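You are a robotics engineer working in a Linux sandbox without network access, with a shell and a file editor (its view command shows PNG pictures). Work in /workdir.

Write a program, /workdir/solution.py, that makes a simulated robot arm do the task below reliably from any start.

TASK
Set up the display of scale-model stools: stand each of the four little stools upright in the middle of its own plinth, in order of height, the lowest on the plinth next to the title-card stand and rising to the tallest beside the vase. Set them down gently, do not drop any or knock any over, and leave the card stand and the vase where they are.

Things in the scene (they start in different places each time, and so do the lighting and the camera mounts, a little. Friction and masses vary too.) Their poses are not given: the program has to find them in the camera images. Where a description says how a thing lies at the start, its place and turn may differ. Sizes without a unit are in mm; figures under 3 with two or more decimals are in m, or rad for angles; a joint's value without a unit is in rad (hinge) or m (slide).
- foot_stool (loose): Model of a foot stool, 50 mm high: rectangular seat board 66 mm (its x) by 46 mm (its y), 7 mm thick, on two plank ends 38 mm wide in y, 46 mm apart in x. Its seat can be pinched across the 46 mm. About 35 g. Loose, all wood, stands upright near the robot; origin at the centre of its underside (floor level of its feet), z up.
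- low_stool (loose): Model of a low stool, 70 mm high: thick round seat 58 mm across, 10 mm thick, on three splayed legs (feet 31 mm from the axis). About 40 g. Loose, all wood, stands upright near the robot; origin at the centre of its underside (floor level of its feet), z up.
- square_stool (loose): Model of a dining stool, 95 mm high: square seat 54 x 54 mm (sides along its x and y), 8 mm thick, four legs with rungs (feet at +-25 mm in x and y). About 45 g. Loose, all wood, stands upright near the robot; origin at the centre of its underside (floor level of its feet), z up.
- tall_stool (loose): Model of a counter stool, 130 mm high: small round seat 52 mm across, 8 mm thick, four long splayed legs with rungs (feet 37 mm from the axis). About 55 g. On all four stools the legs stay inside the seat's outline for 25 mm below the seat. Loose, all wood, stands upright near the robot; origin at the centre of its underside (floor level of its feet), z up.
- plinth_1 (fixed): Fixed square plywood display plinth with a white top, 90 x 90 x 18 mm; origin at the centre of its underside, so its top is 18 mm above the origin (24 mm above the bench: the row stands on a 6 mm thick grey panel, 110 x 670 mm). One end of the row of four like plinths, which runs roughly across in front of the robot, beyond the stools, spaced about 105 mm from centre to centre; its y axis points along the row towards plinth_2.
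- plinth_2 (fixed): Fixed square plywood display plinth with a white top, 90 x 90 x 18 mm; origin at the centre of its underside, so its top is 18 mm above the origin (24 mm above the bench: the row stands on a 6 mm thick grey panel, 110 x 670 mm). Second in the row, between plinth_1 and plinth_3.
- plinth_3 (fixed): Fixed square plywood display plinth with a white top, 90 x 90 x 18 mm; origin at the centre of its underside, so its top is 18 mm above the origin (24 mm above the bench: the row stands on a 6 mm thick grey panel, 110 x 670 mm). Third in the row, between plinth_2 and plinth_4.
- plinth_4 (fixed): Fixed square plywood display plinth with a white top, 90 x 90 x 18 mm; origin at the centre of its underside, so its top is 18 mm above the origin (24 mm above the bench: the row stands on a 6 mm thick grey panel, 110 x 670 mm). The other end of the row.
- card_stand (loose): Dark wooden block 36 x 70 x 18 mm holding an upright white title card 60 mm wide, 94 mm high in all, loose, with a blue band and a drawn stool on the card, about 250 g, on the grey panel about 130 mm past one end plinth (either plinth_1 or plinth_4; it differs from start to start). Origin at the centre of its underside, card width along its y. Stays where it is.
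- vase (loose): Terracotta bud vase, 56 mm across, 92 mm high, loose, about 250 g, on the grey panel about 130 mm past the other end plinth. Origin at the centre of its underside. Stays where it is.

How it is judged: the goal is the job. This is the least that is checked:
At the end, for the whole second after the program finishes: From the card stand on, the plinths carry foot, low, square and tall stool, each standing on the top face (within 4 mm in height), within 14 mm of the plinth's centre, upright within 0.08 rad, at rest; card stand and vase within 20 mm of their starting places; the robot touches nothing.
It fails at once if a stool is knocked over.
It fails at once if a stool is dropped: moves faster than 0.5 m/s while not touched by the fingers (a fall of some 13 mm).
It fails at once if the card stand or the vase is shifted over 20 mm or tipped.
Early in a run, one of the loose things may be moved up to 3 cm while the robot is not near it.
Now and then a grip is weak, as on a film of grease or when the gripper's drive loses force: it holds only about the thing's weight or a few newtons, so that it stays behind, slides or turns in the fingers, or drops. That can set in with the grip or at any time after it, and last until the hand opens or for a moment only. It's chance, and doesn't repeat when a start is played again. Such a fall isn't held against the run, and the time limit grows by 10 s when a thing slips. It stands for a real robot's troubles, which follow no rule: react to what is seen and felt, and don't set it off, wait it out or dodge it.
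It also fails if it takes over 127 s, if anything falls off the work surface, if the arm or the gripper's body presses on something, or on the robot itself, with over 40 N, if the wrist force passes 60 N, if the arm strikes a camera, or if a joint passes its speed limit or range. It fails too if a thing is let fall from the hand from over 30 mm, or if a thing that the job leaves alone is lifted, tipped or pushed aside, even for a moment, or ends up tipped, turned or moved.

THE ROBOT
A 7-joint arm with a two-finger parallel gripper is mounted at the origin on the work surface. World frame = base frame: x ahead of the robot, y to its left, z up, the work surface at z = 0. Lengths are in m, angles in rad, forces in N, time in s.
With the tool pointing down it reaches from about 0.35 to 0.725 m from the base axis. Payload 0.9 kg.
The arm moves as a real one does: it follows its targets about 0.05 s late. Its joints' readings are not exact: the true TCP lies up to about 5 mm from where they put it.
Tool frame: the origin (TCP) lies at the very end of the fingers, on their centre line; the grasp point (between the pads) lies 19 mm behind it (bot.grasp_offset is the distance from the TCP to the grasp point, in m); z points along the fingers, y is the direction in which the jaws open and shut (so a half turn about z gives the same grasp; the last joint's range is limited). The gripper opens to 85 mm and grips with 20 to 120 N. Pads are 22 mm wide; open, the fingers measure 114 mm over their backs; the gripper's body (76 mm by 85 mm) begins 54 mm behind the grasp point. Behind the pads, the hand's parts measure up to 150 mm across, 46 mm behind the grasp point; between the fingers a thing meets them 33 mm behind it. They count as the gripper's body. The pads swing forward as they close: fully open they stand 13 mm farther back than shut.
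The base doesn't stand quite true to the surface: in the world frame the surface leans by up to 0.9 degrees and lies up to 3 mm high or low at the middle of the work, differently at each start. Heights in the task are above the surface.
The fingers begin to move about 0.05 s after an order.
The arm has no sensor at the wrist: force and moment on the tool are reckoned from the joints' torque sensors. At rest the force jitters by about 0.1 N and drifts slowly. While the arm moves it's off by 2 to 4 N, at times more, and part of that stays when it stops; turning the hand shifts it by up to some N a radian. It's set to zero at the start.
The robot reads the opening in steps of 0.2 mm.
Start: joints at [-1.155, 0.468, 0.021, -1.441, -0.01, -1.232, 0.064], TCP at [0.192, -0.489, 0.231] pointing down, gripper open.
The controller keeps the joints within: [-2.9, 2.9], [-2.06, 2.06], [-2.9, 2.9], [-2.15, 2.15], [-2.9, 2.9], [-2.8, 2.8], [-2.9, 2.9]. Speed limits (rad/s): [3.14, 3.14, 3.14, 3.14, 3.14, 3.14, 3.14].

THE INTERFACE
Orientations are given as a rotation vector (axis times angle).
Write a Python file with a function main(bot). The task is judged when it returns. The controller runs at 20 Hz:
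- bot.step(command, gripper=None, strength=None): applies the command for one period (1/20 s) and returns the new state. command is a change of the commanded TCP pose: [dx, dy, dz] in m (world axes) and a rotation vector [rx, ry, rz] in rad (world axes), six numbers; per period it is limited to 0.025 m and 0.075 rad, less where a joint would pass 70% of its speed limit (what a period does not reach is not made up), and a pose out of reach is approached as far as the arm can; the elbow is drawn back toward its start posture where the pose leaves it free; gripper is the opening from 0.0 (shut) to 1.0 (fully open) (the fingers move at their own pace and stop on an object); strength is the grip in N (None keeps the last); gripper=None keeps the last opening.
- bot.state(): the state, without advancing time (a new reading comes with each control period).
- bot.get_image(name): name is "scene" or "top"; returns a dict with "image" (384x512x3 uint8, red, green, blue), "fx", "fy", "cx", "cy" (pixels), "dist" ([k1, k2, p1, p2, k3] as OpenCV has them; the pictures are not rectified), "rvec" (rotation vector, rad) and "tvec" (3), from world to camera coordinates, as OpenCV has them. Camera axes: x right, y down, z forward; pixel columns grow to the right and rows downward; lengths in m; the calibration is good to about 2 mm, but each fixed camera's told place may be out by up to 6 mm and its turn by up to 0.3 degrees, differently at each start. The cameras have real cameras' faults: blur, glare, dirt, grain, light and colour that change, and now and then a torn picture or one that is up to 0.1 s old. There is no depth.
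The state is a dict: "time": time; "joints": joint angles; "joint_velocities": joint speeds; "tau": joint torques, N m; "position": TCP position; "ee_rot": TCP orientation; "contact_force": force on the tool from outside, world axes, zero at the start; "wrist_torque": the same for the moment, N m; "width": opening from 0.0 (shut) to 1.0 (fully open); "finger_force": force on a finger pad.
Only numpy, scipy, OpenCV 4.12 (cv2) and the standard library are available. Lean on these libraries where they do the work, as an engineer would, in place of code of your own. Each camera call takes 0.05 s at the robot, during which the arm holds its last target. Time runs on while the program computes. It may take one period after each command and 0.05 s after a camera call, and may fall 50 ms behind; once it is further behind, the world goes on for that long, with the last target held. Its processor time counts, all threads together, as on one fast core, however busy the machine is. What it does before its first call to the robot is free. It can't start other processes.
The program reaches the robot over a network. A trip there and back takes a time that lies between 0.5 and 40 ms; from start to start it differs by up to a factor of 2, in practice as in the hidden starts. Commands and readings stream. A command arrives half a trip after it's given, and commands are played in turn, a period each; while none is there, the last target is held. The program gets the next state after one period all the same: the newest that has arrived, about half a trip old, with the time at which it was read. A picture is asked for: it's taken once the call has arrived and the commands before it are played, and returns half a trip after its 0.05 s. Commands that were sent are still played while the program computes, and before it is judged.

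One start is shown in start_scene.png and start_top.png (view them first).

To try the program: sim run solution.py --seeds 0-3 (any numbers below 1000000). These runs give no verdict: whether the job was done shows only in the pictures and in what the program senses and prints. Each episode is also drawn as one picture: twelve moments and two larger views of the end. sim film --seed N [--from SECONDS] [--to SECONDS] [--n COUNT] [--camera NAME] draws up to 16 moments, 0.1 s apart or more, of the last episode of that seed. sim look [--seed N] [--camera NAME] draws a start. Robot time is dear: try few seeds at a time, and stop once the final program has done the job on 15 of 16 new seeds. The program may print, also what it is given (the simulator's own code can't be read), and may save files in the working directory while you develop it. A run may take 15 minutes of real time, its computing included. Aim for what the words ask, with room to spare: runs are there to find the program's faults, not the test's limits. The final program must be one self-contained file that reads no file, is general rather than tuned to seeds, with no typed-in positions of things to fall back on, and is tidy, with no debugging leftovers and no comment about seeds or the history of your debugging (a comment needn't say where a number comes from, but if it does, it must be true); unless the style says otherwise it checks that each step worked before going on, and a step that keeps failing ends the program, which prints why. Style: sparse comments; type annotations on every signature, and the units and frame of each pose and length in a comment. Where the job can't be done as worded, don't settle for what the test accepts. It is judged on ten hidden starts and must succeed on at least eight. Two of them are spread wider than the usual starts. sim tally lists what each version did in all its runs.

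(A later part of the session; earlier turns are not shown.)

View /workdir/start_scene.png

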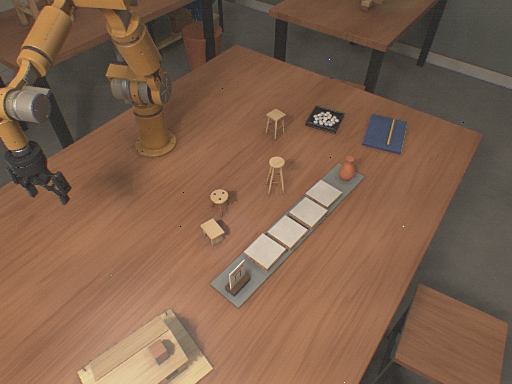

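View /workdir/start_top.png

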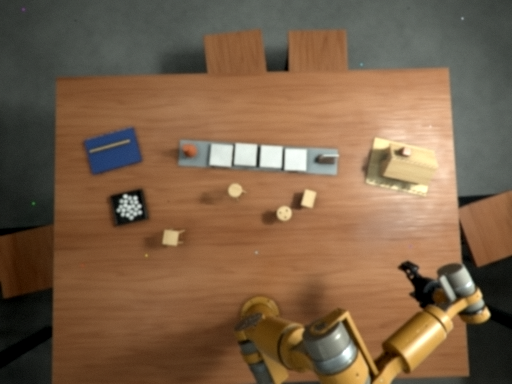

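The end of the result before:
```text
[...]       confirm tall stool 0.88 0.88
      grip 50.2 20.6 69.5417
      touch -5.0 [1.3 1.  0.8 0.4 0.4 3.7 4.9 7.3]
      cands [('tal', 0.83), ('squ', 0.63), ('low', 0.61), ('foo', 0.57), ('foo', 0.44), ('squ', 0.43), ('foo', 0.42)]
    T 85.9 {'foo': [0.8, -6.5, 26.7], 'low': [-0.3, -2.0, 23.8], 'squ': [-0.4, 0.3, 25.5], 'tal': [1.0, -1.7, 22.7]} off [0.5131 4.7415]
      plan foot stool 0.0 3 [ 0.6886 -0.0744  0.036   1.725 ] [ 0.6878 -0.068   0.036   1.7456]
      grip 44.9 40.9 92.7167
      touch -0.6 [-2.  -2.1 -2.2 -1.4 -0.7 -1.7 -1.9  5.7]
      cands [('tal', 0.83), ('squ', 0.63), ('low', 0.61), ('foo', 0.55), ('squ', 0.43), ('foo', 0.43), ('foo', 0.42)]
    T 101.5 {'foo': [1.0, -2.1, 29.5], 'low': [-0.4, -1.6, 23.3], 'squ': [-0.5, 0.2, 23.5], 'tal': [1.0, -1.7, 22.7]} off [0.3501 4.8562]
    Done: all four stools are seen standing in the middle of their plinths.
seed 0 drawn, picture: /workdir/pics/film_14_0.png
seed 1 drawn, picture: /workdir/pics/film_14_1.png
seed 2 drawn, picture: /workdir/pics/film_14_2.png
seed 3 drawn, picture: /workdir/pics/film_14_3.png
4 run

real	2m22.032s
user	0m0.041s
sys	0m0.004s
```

```bash
cd /workdir; cat > t3.py <<'E'
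import pickle,glob,sys,io,contextlib,time
exec(open('vision.py').read()+open('motion.py').read())
np.set_printoptions(precision=1,suppress=True,linewidth=170)
class FB:
    def __init__(s,ims): s.ims=list(ims)
    def get_image(s,n):
        m,_,r=s.ims.pop(0); assert m==n; return r
def surveys(ims):
    return [i for i in range(6,len(ims)) if ims[i][0]=='top' and ims[i-1][0]!='top']
def tile(v,s,p,k=5):
    c=v.pixels(p[None,:3])[0];M=np.array([[k,0,95-k*c[0]],[0,k,85-k*c[1]]])
    im=cv2.warpAffine(np.exp(v.image)-30,M,(190,190),flags=cv2.INTER_CUBIC)[...,::-1].copy()
    for q in v.pixels(outline(s,p[3])[0]+p[:3])[::3]: cv2.circle(im,tuple(np.rint((q-c)*k+[95,85]).astype(int).tolist()),1,(255,0,0),-1)
    return im
if __name__=='__main__':
  rows=[]
  for f in sys.argv[1:]:
    log,ims=pickle.load(open(f,'rb'));print(f)
    with contextlib.redirect_stdout(io.StringIO()): e=Eyes(FB(ims))
    for i in surveys(ims)[:7]+surveys(ims)[7:][-1:]:
        e.bot=FB(ims[i:]);vs=[e.view(c) for c in CAMERAS];t=time.process_time();S=find_stools(vs,e.plinths)
        print('     ',round(time.process_time()-t,2),*[(S[s][:3]-p-[0,0,s.height])*1000 if s in S else 'MISSING' for s,p in zip(STOOLS,e.plinths)])
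    rows.append(np.hstack([tile(v,s,S.get(s,np.r_[p+[0,0,s.height],e.row_yaw+np.pi/2])) for s,p in zip(STOOLS,e.plinths) for v in vs]))
  cv2.imwrite('v.png',np.vstack(rows).clip(0,255).astype(np.uint8))
E
python3 t3.py data/run_* >/dev/null
cat > t4.py <<'E'
import pickle,sys,numpy as np
np.set_printoptions(precision=3,suppress=True,linewidth=170)
log,ims=pickle.load(open(sys.argv[1],'rb'))
for c,g,s in log:
    if float(sys.argv[2])<s['time']<float(sys.argv[3]): print(round(s['time'],2),round(g*85,1),round(s['width']*85,1),round(s['finger_force'],1),s['contact_force'].round(1),s['position'])
E
python3 t4.py data/run_7182866353.pkl 11.1 12.3; echo; python3 t4.py data/run_7182868518.pkl 57.7 59.2;echo; python3 t4.py data/run_7182868518.pkl 69.1 70
```

View /workdir/v.png

```text
11.15 42.0 49.5 41.5 [ 0.2  0.2 -1.6] [ 0.442 -0.302  0.129]
11.2 42.0 49.7 33.3 [-0.6 -0.7 -0.5] [ 0.443 -0.302  0.134]
11.25 42.0 50.8 6.1 [-1.4 -0.9  0.1] [ 0.443 -0.302  0.139]
11.3 42.0 49.5 41.4 [ 0.5 -1.1  0.7] [ 0.443 -0.302  0.141]
11.35 42.0 49.5 41.4 [-0.1 -2.9 -0.9] [ 0.444 -0.302  0.142]
11.4 42.0 49.5 41.5 [-0.8 -2.4 -0.7] [ 0.444 -0.302  0.142]
11.45 42.0 49.5 41.5 [-1.4 -2.9 -0.7] [ 0.444 -0.302  0.142]
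11.5 42.0 49.5 41.5 [-0.1 -3.  -0.4] [ 0.444 -0.303  0.141]
11.55 42.0 49.5 41.5 [-1.1 -1.4 -0.4] [ 0.444 -0.303  0.14 ]
11.6 42.0 49.5 41.5 [-0.5 -0.3 -1.1] [ 0.444 -0.303  0.137]
11.65 42.0 49.5 41.5 [ 0.2 -2.2 -1.2] [ 0.443 -0.303  0.135]
11.7 42.0 49.5 41.5 [ 0.1 -2.9 -0.5] [ 0.443 -0.303  0.135]
11.75 42.0 49.5 41.5 [ 1.1 -2.2  0.4] [ 0.443 -0.303  0.134]
11.8 42.0 49.5 41.5 [ 1.3 -1.5  1.3] [ 0.443 -0.303  0.134]
11.85 42.0 49.5 41.5 [ 1.1 -1.4 -0.1] [ 0.443 -0.303  0.133]
11.9 42.0 49.5 41.5 [ 0.3 -1.5  0.3] [ 0.443 -0.303  0.132]
11.95 42.0 49.5 41.5 [ 0.4 -1.4  0.6] [ 0.443 -0.303  0.132]
12.0 42.0 49.5 41.5 [ 1.  -1.8  0.2] [ 0.443 -0.303  0.131]
12.05 42.0 49.5 41.5 [ 1.2 -1.8 -0.7] [ 0.443 -0.303  0.13 ]
12.1 42.0 49.5 41.5 [ 0.1 -1.3 -1.4] [ 0.443 -0.303  0.129]
12.15 42.0 49.5 41.5 [-0.  -0.2 -1.1] [ 0.443 -0.303  0.129]
12.2 42.0 49.5 41.5 [ 0.1 -1.3 -1.1] [ 0.443 -0.303  0.128]
12.25 42.0 49.5 41.5 [ 0.2 -1.  -1. ] [ 0.443 -0.303  0.128]

57.75 42.0 49.5 41.4 [ 0.8 -1.6 -0.6] [ 0.498 -0.394  0.134]
57.8 42.0 49.5 41.4 [ 0.5 -1.5 -2.3] [ 0.498 -0.395  0.139]
57.85 42.0 49.5 41.4 [ 0.1 -1.4 -1.9] [ 0.499 -0.395  0.142]
57.9 42.0 49.5 41.4 [ 0.4 -1.4 -1.8] [ 0.499 -0.395  0.143]
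57.95 42.0 49.5 41.4 [ 0.4 -1.5 -2.3] [ 0.499 -0.395  0.143]
58.0 42.0 49.5 41.4 [ 0.3 -1.7 -2.1] [ 0.499 -0.395  0.143]
58.05 42.0 49.5 41.4 [ 0.1 -1.8 -2.2] [ 0.498 -0.395  0.143]
58.1 42.0 49.5 41.4 [-0.5 -3.4 -2.1] [ 0.498 -0.394  0.142]
58.15 42.0 49.5 41.4 [-1.7 -0.8 -1.7] [ 0.497 -0.393  0.142]
58.2 42.0 49.5 41.4 [ 0.6 -0.4 -1.7] [ 0.498 -0.391  0.142]
58.25 42.0 50.4 13.2 [ 0.1 -1.2 -1.2] [ 0.498 -0.389  0.142]
58.3 42.0 51.1 1.2 [-0.4  0.  -2.7] [ 0.498 -0.386  0.142]
58.35 42.0 49.5 41.4 [ 0.3 -1.4 -2.6] [ 0.499 -0.385  0.142]
58.4 42.0 49.5 41.4 [ 0.1 -1.5 -3.3] [ 0.499 -0.385  0.142]
58.45 42.0 49.5 41.4 [ 0.6 -1.  -3.2] [ 0.499 -0.385  0.142]
58.5 42.0 49.5 41.4 [-0.2 -0.9 -2.7] [ 0.5   -0.385  0.141]
58.55 42.0 49.5 41.4 [ 0.6 -0.3 -1.7] [ 0.499 -0.386  0.14 ]
58.6 42.0 49.5 41.4 [-1.2 -1.6 -2.4] [ 0.499 -0.386  0.137]
58.65 42.0 49.5 41.4 [-1.2 -1.4 -3.2] [ 0.499 -0.385  0.136]
58.7 42.0 49.5 41.4 [-1.6 -1.2 -2.9] [ 0.499 -0.385  0.135]
58.75 42.0 49.5 41.4 [-1.9 -1.1 -2.4] [ 0.499 -0.385  0.135]
58.8 42.0 49.5 41.4 [ 0.1  0.2 -2.8] [ 0.499 -0.385  0.134]
58.85 42.0 49.5 41.4 [-0.5  0.1 -2.8] [ 0.499 -0.385  0.133]
58.9 42.0 49.5 41.4 [-1.  -0.8 -1.7] [ 0.499 -0.385  0.133]
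58.95 42.0 49.5 41.4 [-0.5 -0.3 -1.1] [ 0.499 -0.385  0.132]
59.0 42.0 49.5 41.4 [-0.1 -1.4 -1. ] [ 0.499 -0.385  0.131]
59.05 42.0 49.5 41.4 [ 0.3 -1.6 -1.8] [ 0.499 -0.385  0.13 ]
59.1 42.0 49.5 41.4 [ 2.1 -0.6 -1.7] [ 0.499 -0.385  0.13 ]
59.15 42.0 49.5 41.4 [ 1.4 -0.4 -2.7] [ 0.499 -0.385  0.129]

69.14 53.7 55.8 0.0 [ 0.6 -1.6 -0.9] [ 0.502 -0.385  0.105]
69.19 51.8 53.8 0.0 [ 1.  -2.1 -1.9] [ 0.502 -0.385  0.105]
69.24 49.8 51.8 0.0 [ 1.2 -3.  -1.7] [ 0.502 -0.385  0.105]
69.29 47.9 50.2 21.7 [ 1.4 -1.8 -1. ] [ 0.502 -0.385  0.105]
69.34 45.9 49.5 41.3 [ 1.3 -1.4 -1.5] [ 0.502 -0.386  0.106]
69.39 44.0 49.5 41.3 [ 1.3 -1.1 -1.8] [ 0.502 -0.386  0.106]
69.44 42.0 49.5 41.3 [ 1.2 -1.3 -1.3] [ 0.502 -0.386  0.106]
69.49 42.0 49.5 41.3 [ 1.2 -1.3 -1.5] [ 0.502 -0.386  0.106]
69.54 42.0 50.2 20.6 [ 0.7 -1.6 -2.1] [ 0.502 -0.386  0.106]
69.59 42.0 50.4 18.1 [ 1.2 -1.6 -2.9] [ 0.502 -0.385  0.106]
69.64 42.0 50.4 17.7 [ 1.2 -2.1 -2.1] [ 0.502 -0.385  0.106]
69.69 42.0 50.4 17.6 [ 0.7 -0.4 -3.6] [ 0.501 -0.385  0.108]
69.74 42.0 50.4 17.6 [-1.1 -0.1 -1.5] [ 0.5   -0.384  0.111]
69.79 42.0 50.4 17.6 [-0.3 -1.2 -3.7] [ 0.5   -0.384  0.117]
69.84 42.0 50.4 17.6 [ 0.6 -1.4 -1.3] [ 0.501 -0.384  0.123]
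69.89 42.0 50.4 17.6 [ 1.8 -0.3 -1.6] [ 0.502 -0.384  0.129]
69.94 42.0 50.4 17.6 [-1.5 -1.4 -0.8] [ 0.502 -0.384  0.134]
69.99 42.0 50.4 17.6 [-0.1 -0.2 -3.5] [ 0.503 -0.384  0.139]
```

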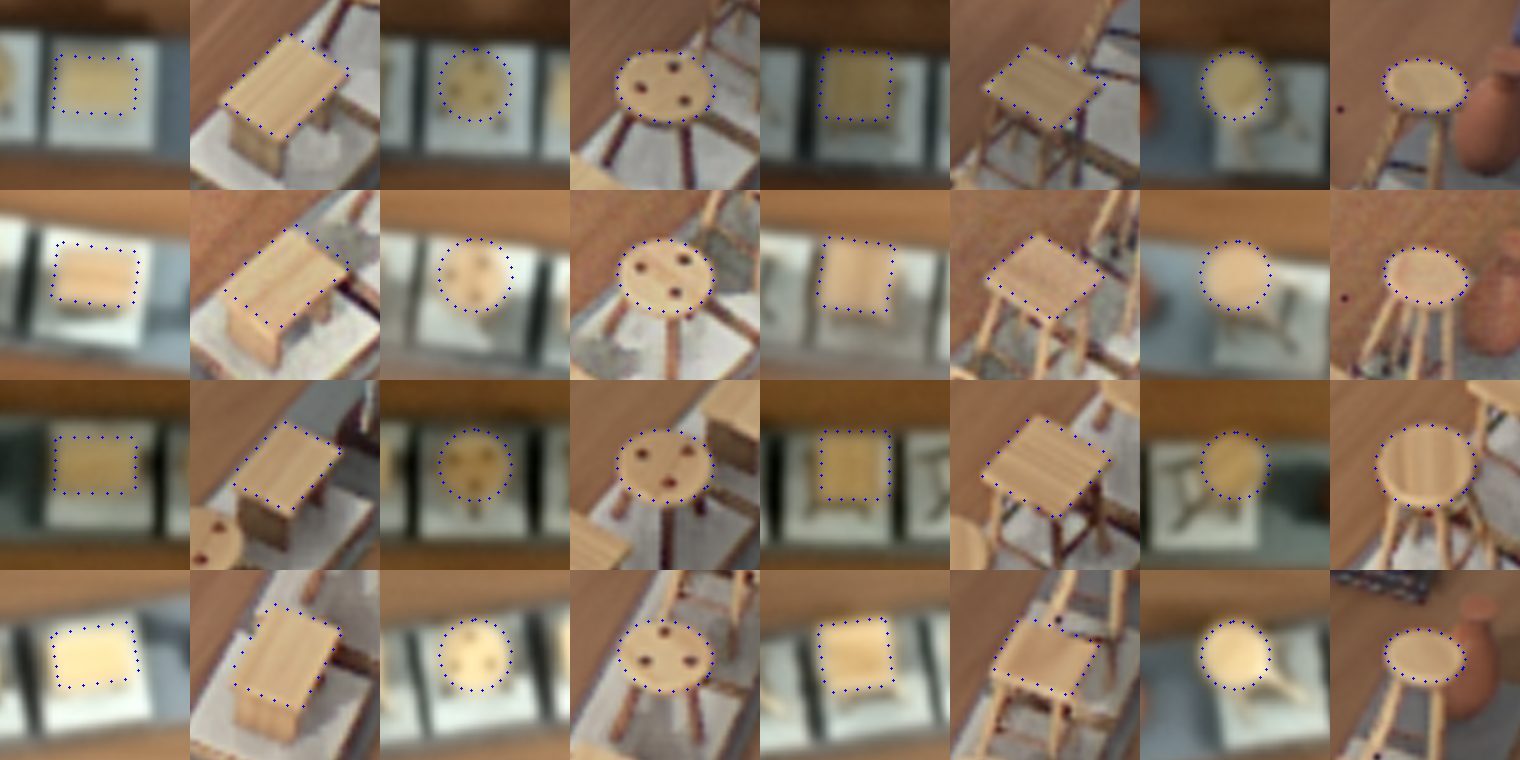

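```bash
cd /workdir; cat > t5.py <<'E'
from t3 import *
def contrast(v,shape,pose,lum,sc,d):
    rim,n=outline(shape,pose[3]);core=rim*0.6+pose[:3];rim=rim+pose[:3]
    facing=n@(v.eye-pose[:3])>0
    pts=np.r_[rim,rim-np.outer(facing,[0,0,shape.thickness])];a=d*np.r_[n,n]
    c=v.colours(np.r_[pts-a,pts+a])-np.median(v.colours(core),0)
    c=c-(1-lum)*c.mean(1,keepdims=True)
    i,o=np.split(np.log1p(np.linalg.norm(c,axis=1)/sc),2)
    return (o-i).mean()
V={'sceneOld':(1,None),'scene1':(1,(1,.1,.003)),'scene.4':(1,(.4,.1,.003)),'scene.4b':(1,(.4,.04,.003)),'topOld':(0,None),'top0':(0,(0,.2,.005)),'top.2':(0,(.2,.2,.005)),'top.4':(0,(.4,.1,.004))}
R={k:[] for k in V}
for f in sys.argv[1:]:
    log,ims=pickle.load(open(f,'rb'))
    with contextlib.redirect_stdout(io.StringIO()): e=Eyes(FB(ims))
    e.bot=FB(ims);P=[find_plinths(e.view(c)) for c in CAMERAS]
    if e.plinths[0,1]>e.plinths[3,1]: P=[p[::-1] for p in P]
    e.bot=FB(ims[surveys(ims)[-1]:]);vs=[e.view(c) for c in CAMERAS]
    for j,s in enumerate(STOOLS):
        out=[]
        for k,(c,a) in V.items():
            p=P[c][j];v=vs[c];full=lambda q:np.r_[q,p[2]+s.height,e.row_yaw+np.pi/2]
            fn=(lambda q:v.rim_contrast(s,full(q))) if a is None else (lambda q:contrast(v,s,full(q),*a))
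            g=max((p[:2]+np.array(d) for d in itertools.product(np.arange(-.016,.017,.004),repeat=2)),key=fn)
            q=maximise(fn,g,[.002,.002]);out.append('%5.1f %5.1f (%.2f)'%(*(q-p[:2])*1000,fn(q)))
        print(s.name[:3],' | '.join(out))
    print()
print(list(V))
E
python3 t5.py data/run_*
```

```text
foo  -2.9   5.8 (1.61) |  -3.7   6.1 (1.10) |  -3.8   5.0 (0.82) |  -3.9   4.7 (1.16) |  10.5  11.1 (1.17) |  -4.5  10.8 (0.37) |  -3.9  10.7 (0.40) |  -4.6  11.7 (0.52)
low  -4.3   1.0 (1.60) |  -5.1  -0.7 (1.01) |  -5.0  -0.4 (0.74) |  -5.1  -0.5 (1.06) |   1.0  12.3 (1.21) |  -7.9  -0.3 (0.39) |  -2.8   4.9 (0.41) |  -2.4   6.5 (0.53)
squ   0.7  -1.6 (1.52) |  -1.0  -1.6 (0.94) |  -0.9  -1.9 (0.68) |  -0.9  -1.9 (0.98) |   0.4   1.5 (1.39) |   2.6  -3.8 (0.38) |  -0.2   1.0 (0.48) |  -0.7   0.9 (0.74)
tal  -2.5  -2.5 (1.51) |  -3.0  -2.5 (0.98) |  -3.1  -2.4 (0.63) |  -3.1  -2.8 (0.90) |  -2.6  -0.1 (1.48) |   0.6   0.2 (0.44) |  -0.9   0.8 (0.53) |  -3.2   0.0 (0.74)

foo  -0.5  -2.0 (1.53) |  -1.6  -2.4 (1.12) |  -1.6  -2.3 (0.75) |  -1.6  -2.3 (1.06) | -13.8  15.0 (1.11) |  -3.8  -0.2 (0.39) |  -2.7  -0.7 (0.40) |  -1.0  -0.6 (0.54)
low   0.2  -0.2 (1.74) |   0.8   0.8 (1.15) |   0.5   0.7 (0.81) |   0.7   0.8 (1.13) |   5.5  11.9 (1.10) |  -3.6   1.2 (0.31) |  -1.8   2.0 (0.34) |   1.6  -0.5 (0.48)
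squ  -1.0   5.0 (1.58) |  -1.3   5.1 (1.12) |  -1.5   5.4 (0.75) |  -1.3   5.2 (1.08) |  -1.9   3.0 (1.33) |   1.4   7.2 (0.30) |  -1.1   1.9 (0.40) |  -2.0   2.5 (0.73)
tal   3.2   0.6 (1.58) |   2.9   0.9 (1.11) |   2.8   1.2 (0.72) |   3.0   0.5 (1.01) |   1.8  -1.4 (1.24) |  -0.5   2.9 (0.36) |   2.2   0.1 (0.45) |   1.3  -0.9 (0.69)

foo  -0.3  -0.7 (1.82) |  -0.8   0.5 (1.32) |   1.2   0.0 (0.90) |   1.4  -0.2 (1.25) |  11.4  -0.8 (1.21) |   1.6   4.7 (0.37) |   1.4   0.4 (0.43) |   1.9  -1.6 (0.62)
low   2.6  -1.4 (1.58) |   2.8  -0.6 (0.90) |   2.7  -0.2 (0.64) |   1.9  -1.8 (0.88) |   3.2 -17.6 (1.21) |  -4.1   0.8 (0.42) |  -3.7   1.0 (0.42) |   4.2  -3.0 (0.58)
squ   1.0  -1.5 (1.66) |   0.3  -1.4 (1.12) |   0.3  -1.4 (0.85) |   0.4  -1.5 (1.22) |   2.4  -4.9 (1.48) |   4.6   4.8 (0.40) |   0.1   2.3 (0.44) |   2.5  -5.3 (0.66)
tal   2.8  -0.3 (1.63) |  -0.3   0.2 (0.99) |  -0.2   0.2 (0.68) |  -0.3   0.2 (1.00) |  -0.5  -0.9 (1.30) |  -0.7   3.4 (0.42) |  -0.9   1.7 (0.49) |  -1.7  -0.9 (0.70)

foo  -1.4   1.5 (1.41) |  -1.4   2.0 (1.08) |  -1.2   1.9 (0.82) |  -1.1   1.8 (1.15) |   9.3  -0.7 (1.02) |  -2.0   6.6 (0.33) |  -1.6   5.3 (0.39) |   1.4   2.5 (0.55)
low  -0.6  -3.4 (1.37) |  -1.3  -3.3 (0.74) |  -0.8  -2.7 (0.56) |  -0.7  -2.5 (0.77) |   0.5  -0.1 (1.14) |  -3.7  -2.0 (0.31) |  -1.8  -2.3 (0.39) |  -0.8  -1.1 (0.60)
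squ  -0.8  -0.4 (1.48) |  -1.4  -1.5 (0.93) |  -1.4  -1.4 (0.64) |  -1.8  -1.6 (0.89) |  -0.5   0.7 (1.35) |   2.7  -4.5 (0.32) |   0.5   2.3 (0.43) |  -1.9  -1.2 (0.71)
tal   1.0  -3.5 (1.63) |   1.7  -5.1 (1.06) |   1.3  -4.1 (0.74) |   1.4  -4.7 (1.02) |   2.0  -1.5 (1.66) |   2.1   3.2 (0.32) |   1.2  -2.7 (0.51) |   1.1  -3.2 (0.87)

['sceneOld', 'scene1', 'scene.4', 'scene.4b', 'topOld', 'top0', 'top.2', 'top.4']
```

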